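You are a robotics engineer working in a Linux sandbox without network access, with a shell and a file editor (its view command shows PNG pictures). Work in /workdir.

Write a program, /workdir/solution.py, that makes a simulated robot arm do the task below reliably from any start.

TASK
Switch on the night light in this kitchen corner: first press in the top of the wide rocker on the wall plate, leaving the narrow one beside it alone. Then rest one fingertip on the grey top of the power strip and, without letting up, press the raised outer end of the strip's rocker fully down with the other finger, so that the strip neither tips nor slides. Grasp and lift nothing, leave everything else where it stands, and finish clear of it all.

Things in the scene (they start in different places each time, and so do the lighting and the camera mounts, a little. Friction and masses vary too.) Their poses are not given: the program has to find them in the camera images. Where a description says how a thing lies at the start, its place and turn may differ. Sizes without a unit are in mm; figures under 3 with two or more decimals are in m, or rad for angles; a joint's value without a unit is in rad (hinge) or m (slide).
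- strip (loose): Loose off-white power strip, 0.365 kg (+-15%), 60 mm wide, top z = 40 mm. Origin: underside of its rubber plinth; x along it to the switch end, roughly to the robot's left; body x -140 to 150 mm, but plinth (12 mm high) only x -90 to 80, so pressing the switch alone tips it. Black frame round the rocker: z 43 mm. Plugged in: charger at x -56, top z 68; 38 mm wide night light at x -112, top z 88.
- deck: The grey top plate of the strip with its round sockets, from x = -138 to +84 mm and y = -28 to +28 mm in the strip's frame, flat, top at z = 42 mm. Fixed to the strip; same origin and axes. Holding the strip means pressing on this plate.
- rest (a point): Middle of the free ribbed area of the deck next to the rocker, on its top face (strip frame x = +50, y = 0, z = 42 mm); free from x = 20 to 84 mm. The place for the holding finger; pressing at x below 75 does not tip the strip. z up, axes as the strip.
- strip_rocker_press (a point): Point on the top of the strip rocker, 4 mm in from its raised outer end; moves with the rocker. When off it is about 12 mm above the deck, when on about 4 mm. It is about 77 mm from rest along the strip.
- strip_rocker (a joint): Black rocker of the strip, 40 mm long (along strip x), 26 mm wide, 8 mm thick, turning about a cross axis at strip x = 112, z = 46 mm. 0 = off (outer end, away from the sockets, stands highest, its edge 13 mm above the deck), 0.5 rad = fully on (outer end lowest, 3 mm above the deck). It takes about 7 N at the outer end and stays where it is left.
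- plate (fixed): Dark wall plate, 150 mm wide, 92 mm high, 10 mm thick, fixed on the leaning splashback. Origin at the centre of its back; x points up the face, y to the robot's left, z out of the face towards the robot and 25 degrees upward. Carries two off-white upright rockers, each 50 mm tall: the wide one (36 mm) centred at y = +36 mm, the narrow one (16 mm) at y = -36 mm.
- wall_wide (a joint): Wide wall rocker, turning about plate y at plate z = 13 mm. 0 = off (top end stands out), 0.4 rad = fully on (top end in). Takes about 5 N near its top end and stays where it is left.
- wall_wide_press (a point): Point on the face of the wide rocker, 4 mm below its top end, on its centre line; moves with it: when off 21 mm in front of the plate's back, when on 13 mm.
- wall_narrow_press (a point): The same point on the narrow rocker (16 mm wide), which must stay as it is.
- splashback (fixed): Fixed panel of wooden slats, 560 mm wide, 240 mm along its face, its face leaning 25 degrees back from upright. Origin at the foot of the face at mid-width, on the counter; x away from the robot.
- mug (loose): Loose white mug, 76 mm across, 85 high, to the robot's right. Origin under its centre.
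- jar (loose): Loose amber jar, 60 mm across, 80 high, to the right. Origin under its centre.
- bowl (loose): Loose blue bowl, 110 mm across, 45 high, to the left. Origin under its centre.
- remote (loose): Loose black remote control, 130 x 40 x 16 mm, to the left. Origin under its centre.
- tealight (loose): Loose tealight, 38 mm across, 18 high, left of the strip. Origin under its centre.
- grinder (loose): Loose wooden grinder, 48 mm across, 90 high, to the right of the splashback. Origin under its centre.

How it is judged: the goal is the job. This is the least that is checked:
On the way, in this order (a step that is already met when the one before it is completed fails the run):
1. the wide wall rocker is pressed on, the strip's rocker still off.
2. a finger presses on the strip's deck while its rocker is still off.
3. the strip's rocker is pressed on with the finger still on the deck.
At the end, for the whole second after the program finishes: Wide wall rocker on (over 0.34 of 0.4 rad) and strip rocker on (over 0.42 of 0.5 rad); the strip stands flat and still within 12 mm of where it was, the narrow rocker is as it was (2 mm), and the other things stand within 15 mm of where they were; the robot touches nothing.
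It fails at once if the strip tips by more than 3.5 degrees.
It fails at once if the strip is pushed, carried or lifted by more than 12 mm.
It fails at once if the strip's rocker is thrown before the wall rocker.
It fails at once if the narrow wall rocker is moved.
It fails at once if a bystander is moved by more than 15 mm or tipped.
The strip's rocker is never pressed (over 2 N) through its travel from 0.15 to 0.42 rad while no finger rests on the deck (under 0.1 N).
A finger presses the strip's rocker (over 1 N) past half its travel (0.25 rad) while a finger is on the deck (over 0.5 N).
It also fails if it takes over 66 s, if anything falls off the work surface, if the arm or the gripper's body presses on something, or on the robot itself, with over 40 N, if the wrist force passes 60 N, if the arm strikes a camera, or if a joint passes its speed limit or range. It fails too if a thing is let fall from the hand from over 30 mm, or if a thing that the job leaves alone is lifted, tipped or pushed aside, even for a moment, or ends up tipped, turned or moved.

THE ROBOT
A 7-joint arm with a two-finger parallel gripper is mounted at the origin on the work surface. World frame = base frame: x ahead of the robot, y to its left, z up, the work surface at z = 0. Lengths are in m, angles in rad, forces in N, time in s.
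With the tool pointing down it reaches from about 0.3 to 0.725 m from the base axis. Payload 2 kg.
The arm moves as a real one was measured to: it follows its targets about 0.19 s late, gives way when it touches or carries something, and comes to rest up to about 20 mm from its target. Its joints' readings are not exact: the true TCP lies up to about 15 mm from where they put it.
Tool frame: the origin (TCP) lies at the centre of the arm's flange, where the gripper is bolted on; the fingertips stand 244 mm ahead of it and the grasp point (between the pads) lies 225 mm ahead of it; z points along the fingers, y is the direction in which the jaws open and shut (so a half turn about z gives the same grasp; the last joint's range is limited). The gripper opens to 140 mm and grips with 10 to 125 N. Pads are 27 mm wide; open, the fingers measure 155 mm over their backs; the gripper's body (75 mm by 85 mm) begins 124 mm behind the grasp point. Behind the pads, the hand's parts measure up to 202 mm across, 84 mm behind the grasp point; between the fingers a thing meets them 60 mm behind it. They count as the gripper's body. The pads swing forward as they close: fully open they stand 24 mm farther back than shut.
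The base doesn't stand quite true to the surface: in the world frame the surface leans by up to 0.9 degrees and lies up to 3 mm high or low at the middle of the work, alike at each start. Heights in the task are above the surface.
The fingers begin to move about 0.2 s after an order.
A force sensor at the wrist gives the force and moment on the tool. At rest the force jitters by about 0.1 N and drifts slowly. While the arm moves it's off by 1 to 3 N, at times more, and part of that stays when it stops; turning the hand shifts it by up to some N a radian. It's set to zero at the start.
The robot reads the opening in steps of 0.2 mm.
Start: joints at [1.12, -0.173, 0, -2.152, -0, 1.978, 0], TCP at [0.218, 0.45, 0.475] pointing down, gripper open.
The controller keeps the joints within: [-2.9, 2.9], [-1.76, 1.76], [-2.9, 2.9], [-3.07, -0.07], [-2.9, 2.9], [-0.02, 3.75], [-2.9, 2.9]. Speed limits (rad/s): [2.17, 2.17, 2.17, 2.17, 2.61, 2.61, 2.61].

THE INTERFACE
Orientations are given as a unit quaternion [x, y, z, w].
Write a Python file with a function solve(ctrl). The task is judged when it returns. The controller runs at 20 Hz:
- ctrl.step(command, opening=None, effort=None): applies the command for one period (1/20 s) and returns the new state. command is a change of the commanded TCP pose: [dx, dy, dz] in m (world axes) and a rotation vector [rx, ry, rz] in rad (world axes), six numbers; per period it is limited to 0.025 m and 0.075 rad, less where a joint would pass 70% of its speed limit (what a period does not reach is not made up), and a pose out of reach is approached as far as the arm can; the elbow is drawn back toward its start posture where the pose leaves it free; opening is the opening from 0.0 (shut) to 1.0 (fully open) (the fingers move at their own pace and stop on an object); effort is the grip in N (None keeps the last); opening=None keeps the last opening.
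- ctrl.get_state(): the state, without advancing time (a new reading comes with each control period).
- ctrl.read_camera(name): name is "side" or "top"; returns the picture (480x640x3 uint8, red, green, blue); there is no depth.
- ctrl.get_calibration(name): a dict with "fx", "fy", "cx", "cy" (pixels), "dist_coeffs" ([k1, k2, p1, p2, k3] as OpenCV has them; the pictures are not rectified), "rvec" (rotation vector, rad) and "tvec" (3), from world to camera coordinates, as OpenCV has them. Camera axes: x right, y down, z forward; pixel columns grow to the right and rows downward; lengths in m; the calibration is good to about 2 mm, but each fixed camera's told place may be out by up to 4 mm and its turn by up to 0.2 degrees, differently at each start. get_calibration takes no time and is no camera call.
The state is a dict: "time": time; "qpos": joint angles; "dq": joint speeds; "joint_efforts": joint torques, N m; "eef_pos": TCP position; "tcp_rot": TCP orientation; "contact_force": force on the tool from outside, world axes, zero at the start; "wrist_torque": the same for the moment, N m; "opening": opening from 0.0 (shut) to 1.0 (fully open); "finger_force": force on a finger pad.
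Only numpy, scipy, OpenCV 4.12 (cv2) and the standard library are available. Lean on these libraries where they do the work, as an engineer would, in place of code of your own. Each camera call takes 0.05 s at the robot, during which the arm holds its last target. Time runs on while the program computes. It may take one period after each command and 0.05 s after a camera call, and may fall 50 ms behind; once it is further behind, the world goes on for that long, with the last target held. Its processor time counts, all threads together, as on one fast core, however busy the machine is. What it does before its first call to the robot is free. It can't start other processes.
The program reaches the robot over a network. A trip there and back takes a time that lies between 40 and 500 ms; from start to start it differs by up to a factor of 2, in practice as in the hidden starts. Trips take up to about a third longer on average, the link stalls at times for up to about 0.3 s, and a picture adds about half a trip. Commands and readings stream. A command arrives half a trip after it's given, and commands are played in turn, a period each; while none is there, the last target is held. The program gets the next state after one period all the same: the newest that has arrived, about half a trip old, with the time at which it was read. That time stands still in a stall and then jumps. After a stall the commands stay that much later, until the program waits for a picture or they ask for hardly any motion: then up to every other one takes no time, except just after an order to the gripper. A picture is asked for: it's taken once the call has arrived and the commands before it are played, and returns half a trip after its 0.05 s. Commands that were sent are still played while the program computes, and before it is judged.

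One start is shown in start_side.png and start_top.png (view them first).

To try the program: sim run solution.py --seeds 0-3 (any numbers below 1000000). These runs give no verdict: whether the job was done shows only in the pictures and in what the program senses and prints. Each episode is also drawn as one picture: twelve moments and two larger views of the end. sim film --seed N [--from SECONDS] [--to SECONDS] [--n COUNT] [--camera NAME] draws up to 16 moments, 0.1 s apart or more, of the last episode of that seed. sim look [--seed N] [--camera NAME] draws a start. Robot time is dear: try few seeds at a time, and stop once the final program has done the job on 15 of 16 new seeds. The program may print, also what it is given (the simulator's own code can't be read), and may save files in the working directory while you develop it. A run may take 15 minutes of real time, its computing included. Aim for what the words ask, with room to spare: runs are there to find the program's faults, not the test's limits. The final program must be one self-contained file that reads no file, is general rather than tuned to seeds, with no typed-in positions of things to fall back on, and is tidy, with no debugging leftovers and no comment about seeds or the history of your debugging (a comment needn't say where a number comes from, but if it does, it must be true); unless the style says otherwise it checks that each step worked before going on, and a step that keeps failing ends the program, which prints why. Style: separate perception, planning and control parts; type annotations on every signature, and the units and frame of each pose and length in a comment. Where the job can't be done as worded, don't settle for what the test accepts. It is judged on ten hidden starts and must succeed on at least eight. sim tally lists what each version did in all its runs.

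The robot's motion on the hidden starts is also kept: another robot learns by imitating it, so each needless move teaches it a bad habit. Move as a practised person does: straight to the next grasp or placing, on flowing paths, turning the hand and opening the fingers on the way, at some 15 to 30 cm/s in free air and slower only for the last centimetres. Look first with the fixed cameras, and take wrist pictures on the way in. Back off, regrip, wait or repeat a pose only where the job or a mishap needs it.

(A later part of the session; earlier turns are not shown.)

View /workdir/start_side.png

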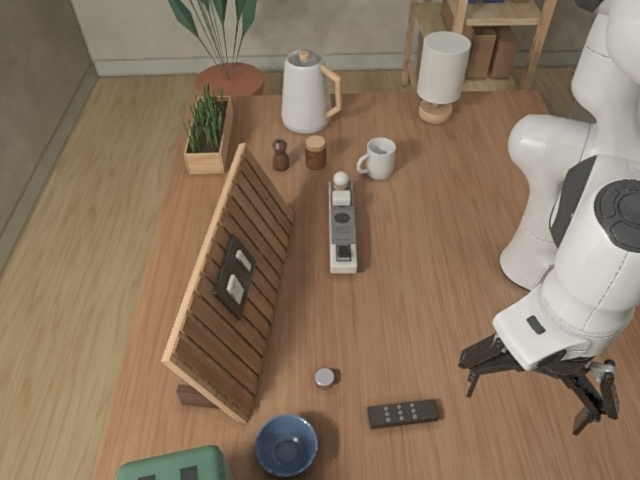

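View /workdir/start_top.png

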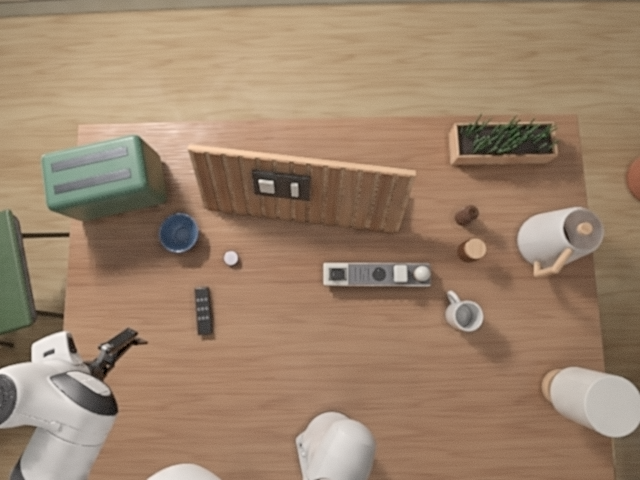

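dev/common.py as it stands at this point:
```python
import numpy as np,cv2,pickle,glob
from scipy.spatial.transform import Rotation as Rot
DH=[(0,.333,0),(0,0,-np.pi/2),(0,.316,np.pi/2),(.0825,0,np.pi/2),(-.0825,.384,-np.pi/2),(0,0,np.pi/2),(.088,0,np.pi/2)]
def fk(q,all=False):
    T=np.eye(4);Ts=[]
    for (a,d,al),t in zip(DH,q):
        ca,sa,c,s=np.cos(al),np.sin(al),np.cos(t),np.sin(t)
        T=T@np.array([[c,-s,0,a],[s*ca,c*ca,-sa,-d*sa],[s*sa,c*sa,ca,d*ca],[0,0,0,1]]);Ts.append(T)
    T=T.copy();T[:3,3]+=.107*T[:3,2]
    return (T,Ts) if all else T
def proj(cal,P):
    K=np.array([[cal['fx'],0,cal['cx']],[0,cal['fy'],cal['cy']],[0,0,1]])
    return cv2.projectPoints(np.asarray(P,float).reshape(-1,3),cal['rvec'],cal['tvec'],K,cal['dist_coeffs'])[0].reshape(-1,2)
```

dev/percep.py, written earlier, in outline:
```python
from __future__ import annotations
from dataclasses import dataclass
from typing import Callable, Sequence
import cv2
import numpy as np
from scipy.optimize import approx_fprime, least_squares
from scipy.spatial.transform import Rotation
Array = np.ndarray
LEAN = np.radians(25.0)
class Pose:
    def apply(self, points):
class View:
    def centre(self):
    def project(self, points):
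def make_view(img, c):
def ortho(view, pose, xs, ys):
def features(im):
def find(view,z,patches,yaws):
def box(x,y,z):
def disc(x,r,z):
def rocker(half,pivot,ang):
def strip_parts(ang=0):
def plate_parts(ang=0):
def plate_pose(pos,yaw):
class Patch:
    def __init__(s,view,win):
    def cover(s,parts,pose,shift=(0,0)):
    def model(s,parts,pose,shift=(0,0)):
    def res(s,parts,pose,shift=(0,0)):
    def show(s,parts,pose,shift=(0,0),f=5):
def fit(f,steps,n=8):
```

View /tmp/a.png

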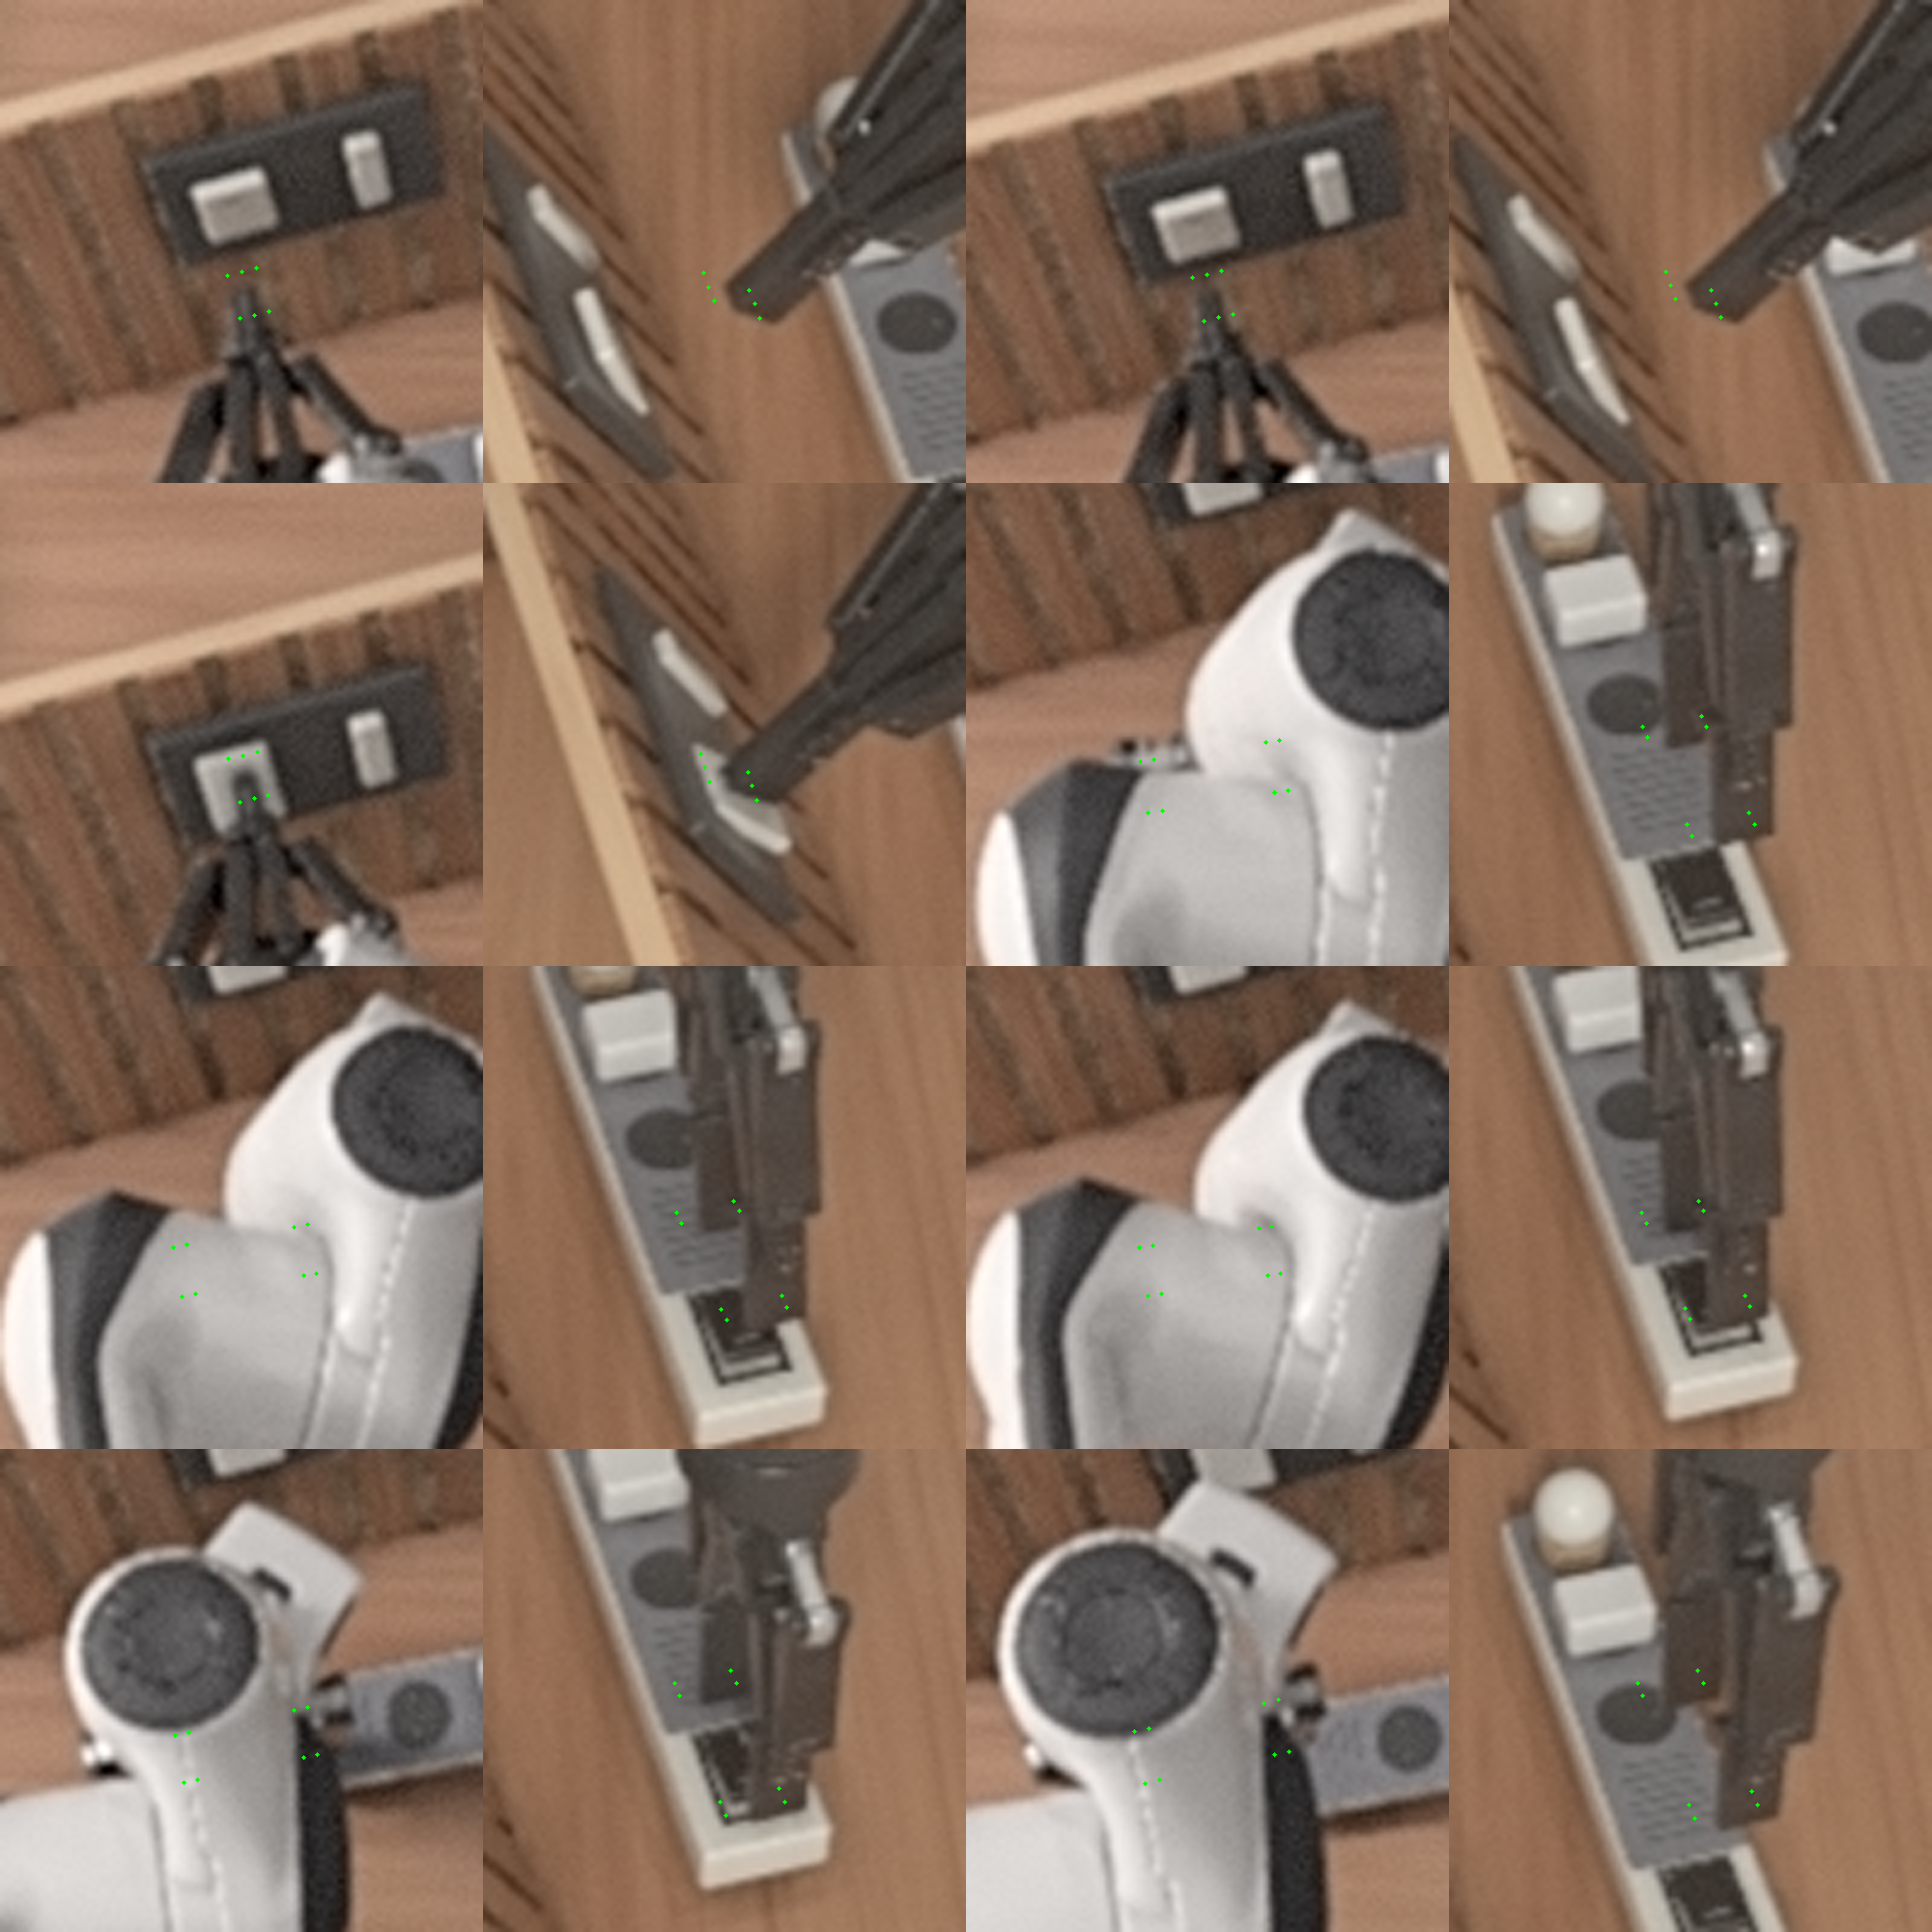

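```bash
cd /workdir; python3 - <<'E'
import sys;sys.path.insert(0,'dev')
from common import *
from percep import montage
np.set_printoptions(suppress=True,linewidth=200,precision=3)
d=pickle.load(open('data/p1_199720.pkl','rb'));L=[s for _,_,s in d['log']]
R=Rot.from_quat([s['tcp_rot'] for s in L]);F=np.array([s['contact_force'] for s in L]);M=np.array([s['wrist_torque'] for s in L]);ff=np.array([s['finger_force'] for s in L]);dq=np.abs([s['dq'] for s in L]).max(1)
ok=(ff==0)&(dq<.1)
A=np.stack([np.cross(R.apply(e),[0,0,-1])-np.cross(R[0].apply(e),[0,0,-1]) for e in np.eye(3)],-1)
c=np.linalg.lstsq(A[ok].reshape(-1,3),M[ok].ravel())[0];print(c,(M-A@c)[ok].std(0))
M=M-A@c
F0=F[365:392].mean(0);M0=M[365:392].mean(0);print(M0)
S=Rot.from_euler('z',101.8,degrees=True)
for i in range(390,520,3):
    f=F[i]-F0;m=M[i]-M0-np.cross(R[i].apply([0,.0375,.2404]),f)
    print(i,S.inv().apply(f),S.inv().apply(m),round(ff[i]*2,2),'roll',np.degrees(np.arcsin(-R[i].apply([0,1,0])[2])).round(2),(R[i].apply([0,.0375,.2404])+L[i]['eef_pos']).round(4)*1e3)
P=d['pics']
montage([cv2.resize(P[k][1][210:340,290:400],None,fx=6,fy=6,interpolation=cv2.INTER_CUBIC) for k in(1,13,15,17)],2)
E
```

View /tmp/a.png

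```text
[ 0.101 -0.028  2.215] [0.012 0.01  0.022]
[-0.006 -0.    -0.011]
390 [-0.556 -0.131 -0.223] [ 0.033 -0.134  0.005] 0.0 roll 15.08 [424.   70.9  54. ]
393 [ 0.004 -0.377 -0.029] [0.084 0.004 0.009] 0.0 roll 15.08 [424.1  70.9  51.7]
396 [-0.483  2.599  5.734] [ 0.246 -0.179  0.083] 5.88 roll 15.12 [424.2  70.9  51.2]
399 [-0.815  2.932  7.137] [ 0.314 -0.2    0.107] 6.86 roll 15.19 [424.2  70.9  51.2]
402 [-1.136  3.893  9.172] [ 0.318 -0.248  0.124] 8.82 roll 15.29 [424.2  70.9  51.1]
405 [-1.25   4.354 10.261] [ 0.429 -0.312  0.157] 10.37 roll 15.36 [424.2  70.9  51. ]
408 [-1.18   4.74  10.681] [ 0.415 -0.3    0.155] 10.74 roll 15.39 [424.2  70.8  51. ]
411 [-1.246  4.694 10.834] [ 0.429 -0.307  0.165] 10.72 roll 15.38 [424.2  70.8  51. ]
414 [-1.285  4.759 11.03 ] [ 0.424 -0.315  0.161] 10.78 roll 15.37 [424.2  70.8  51. ]
417 [-1.203  4.87  11.049] [ 0.418 -0.3    0.163] 10.85 roll 15.37 [424.2  70.8  51. ]
420 [-1.229  4.893 11.174] [ 0.429 -0.304  0.16 ] 10.96 roll 15.36 [424.2  70.8  51. ]
423 [-2.497  5.15  11.777] [ 0.492 -0.185  0.171] 11.5 roll 15.34 [424.2  70.9  51. ]
426 [-3.572  6.419 13.086] [ 0.578 -0.115  0.212] 13.27 roll 15.31 [424.2  71.   51. ]
429 [-3.996  6.82  14.551] [ 0.709 -0.264  0.235] 14.56 roll 15.15 [424.3  71.   51. ]
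432 [-3.452  7.262 14.461] [ 0.653 -0.176  0.195] 14.77 roll 14.79 [424.3  71.   51. ]
435 [-3.479  7.029 14.356] [ 0.672 -0.185  0.174] 14.74 roll 14.24 [424.4  71.1  51.1]
438 [-3.508  6.784 14.372] [ 0.706 -0.218  0.168] 14.72 roll 13.57 [424.4  71.1  51.1]
441 [-3.131  6.377 14.527] [ 0.76  -0.159  0.161] 14.7 roll 13.02 [424.5  71.2  51.2]
444 [-2.882  6.342 14.757] [ 0.722 -0.18   0.145] 14.66 roll 12.36 [424.5  71.2  51.2]
447 [-2.355  6.325 14.77 ] [ 0.701 -0.106  0.134] 14.64 roll 11.84 [424.6  71.3  51.3]
450 [-1.878  5.853 14.516] [ 0.77  -0.062  0.123] 14.59 roll 11.18 [424.6  71.4  51.3]
453 [-1.825  5.833 14.252] [ 0.733 -0.134  0.109] 14.53 roll 10.62 [424.6  71.4  51.4]
456 [-1.563  6.33  14.09 ] [ 0.583 -0.151  0.1  ] 14.52 roll 10.01 [424.7  71.5  51.4]
459 [-1.403  6.108 14.217] [ 0.612 -0.181  0.088] 14.48 roll 9.42 [424.7  71.5  51.5]
462 [-0.981  6.195 14.216] [ 0.559 -0.184  0.084] 14.44 roll 8.79 [424.8  71.6  51.5]
465 [-0.215  6.106 14.261] [ 0.546 -0.097  0.065] 14.39 roll 8.13 [424.8  71.6  51.6]
468 [-0.065  5.933 14.381] [ 0.555 -0.159  0.069] 14.36 roll 7.5 [424.9  71.7  51.6]
471 [ 0.118  5.338 14.481] [ 0.661 -0.225  0.061] 14.27 roll 6.87 [424.9  71.7  51.7]
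474 [ 0.262  5.277 14.285] [ 0.632 -0.292  0.046] 14.13 roll 6.31 [425.   71.8  51.7]
477 [ 0.45   5.298 14.113] [ 0.581 -0.304  0.044] 13.94 roll 5.64 [425.   71.8  51.8]
480 [ 0.643  5.487 13.974] [ 0.483 -0.29   0.05 ] 13.69 roll 4.96 [425.   71.9  51.9]
483 [ 0.948  5.297 13.235] [ 0.467 -0.251  0.045] 13.39 roll 4.35 [425.   72.   51.9]
486 [ 0.924  5.156 12.948] [ 0.437 -0.287  0.038] 12.96 roll 3.66 [425.1  72.1  52. ]
489 [ 1.028  4.855 11.977] [ 0.421 -0.283  0.027] 12.47 roll 3.02 [425.1  72.1  52. ]
492 [ 0.661  4.847 11.84 ] [ 0.392 -0.222  0.03 ] 12.48 roll 2.43 [425.1  72.2  52.1]
495 [ 0.513  4.645 12.041] [ 0.44  -0.323  0.031] 12.38 roll 2.27 [425.1  72.3  52.1]
498 [ 0.67   4.639 12.033] [ 0.439 -0.272  0.028] 12.34 roll 2.26 [425.1  72.3  52.1]
501 [ 0.513  4.671 11.963] [ 0.434 -0.267  0.022] 12.35 roll 2.24 [425.1  72.3  52.1]
504 [ 0.418  4.669 12.072] [ 0.444 -0.228  0.027] 12.36 roll 2.2 [425.1  72.3  52.1]
507 [ 0.356  4.817 11.99 ] [ 0.403 -0.244  0.033] 12.35 roll 2.2 [425.1  72.3  52.1]
510 [0.215 3.711 5.8  ] [ 0.358 -0.126  0.025] 6.16 roll 2.18 [425.3  72.3  52.3]
513 [ 0.203  0.303 -1.442] [-0.04   0.105  0.018] 0.0 roll 2.12 [426.3  72.3  53.7]
516 [-0.612 -0.436 -1.18 ] [ 0.095 -0.093 -0.009] 0.0 roll 2.1 [429.   73.2  67.4]
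519 [-0.394 -0.316 -0.513] [ 0.046 -0.071 -0.005] 0.0 roll 2.18 [431.3  74.8  94. ]
```

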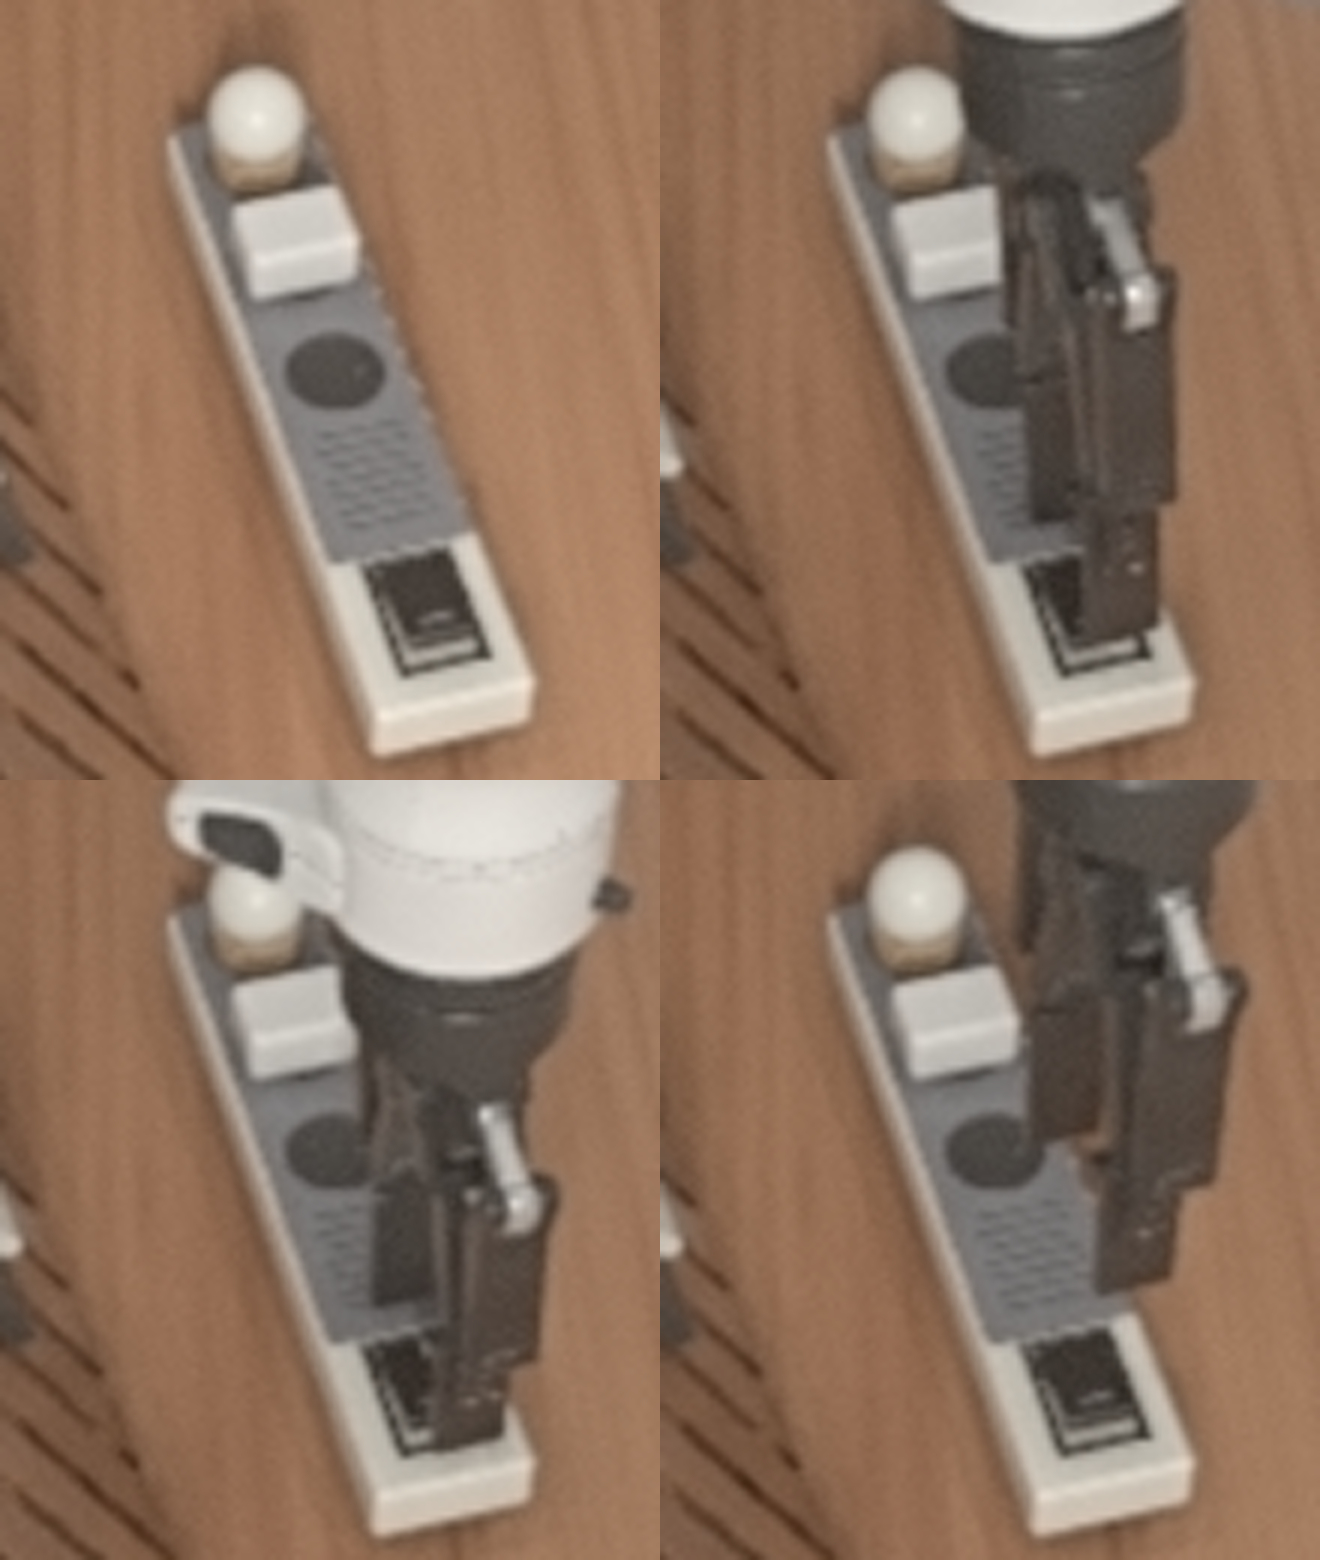

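```bash
cd /workdir; cat > dev/t2.py <<'E'
import sys,time;sys.path.insert(0,'dev')
from percep import *
import pickle
d=pickle.load(open('data/p1_199720.pkl','rb'));P=d['pics']
bg={n:make_view(im,d['cal'][n]) for n,im,_,_ in P[:2]}
def tipz(h): return .244-.1*(1-np.sqrt(1-(h/.1-.037)**2))
def pads(h,g):
    t0,t1,w=g;z=tipz(h)
    return [(np.vstack([box((-w,w),(s*h,s*(h+t0)),(z,)),box((-w,w),(s*h,s*(h+t1)),(z-.06,))]),1) for s in(1,-1)]
def res(p,B,parts,pose,shift,show=False):
    a=p.cover(parts,pose,shift)[:,1:2].astype(float);out=[]
    for c in range(3):
        A=np.c_[a,(1-a)*B[:,c:c+1]];out.append(A@np.linalg.lstsq(A,p.obs[:,c])[0])
    return np.stack(out,1) if show else (np.stack(out,1)-p.obs).ravel()
obs=[]
for k,sh in((2,(0,4)),(3,(4.5,3)),(4,(0,4)),(5,(4.5,3)),(9,(4.5,3)),(17,(5.5,3))):
    n,im,s,_=P[k];v=make_view(im,d['cal'][n]);pose=Pose(s['eef_pos'],Rotation.from_quat(s['tcp_rot']));h=s['opening']*.07;z=tipz(h)
    for yy in ([(-.013,.013)] if h<.01 else [(-h-.013,-h+.006)]+([(h-.006,h+.013)] if k==17 else [])):
        win=pose.apply(box((-.019,.019),yy,(z-.025,z+.006)))
        c=win.mean(0);R=cv2.Rodrigues(v.rvec)[0];dep=(R@c+v.tvec)[2];off=R.T@[sh[0],sh[1],0]*dep/v.matrix[0,0]
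        p=Patch(v,win+off);obs.append((p,Patch(bg[n],win+off).obs,h,pose,np.array(sh,float),k))
ks=sorted({o[5] for o in obs})
def f(x): return np.concatenate([res(p,B,pads(h,np.array([.005,.009,.0135])+x[:3]),pose,sh+x[3+2*ks.index(k):5+2*ks.index(k)]) for p,B,h,pose,sh,k in obs])
x,e=fit(f,[.0005]*3+[.3]*2*len(ks),20);print(np.array([.005,.009,.0135])+x[:3],e)
ims=[]
for p,B,h,pose,sh,k in obs:
    s=sh+x[3+2*ks.index(k):5+2*ks.index(k)];print(k,s)
    m=np.zeros_like(p.pix);m[p.mask]=res(p,B,pads(h,np.array([.005,.009,.0135])+x[:3]),pose,s,True)
    ims.append(cv2.resize(np.hstack([p.pix,m,np.where(p.mask[...,None],128+2*(p.pix-m),0)]),None,fx=8,fy=8,interpolation=cv2.INTER_NEAREST))
montage(ims,2)
E
OMP_NUM_THREADS=1 python3 dev/t2.py
```

View /tmp/a.png

```text
[0.0059069  0.01167823 0.01180178] 10.194368615340682
2 [1.12120009 4.03979063]
3 [3.39870211 2.07109537]
4 [0.91617015 4.31367237]
5 [3.42259483 2.15433781]
9 [4.38358125 2.73834876]
17 [4.59099653 2.93910168]
17 [4.59099653 2.93910168]
```

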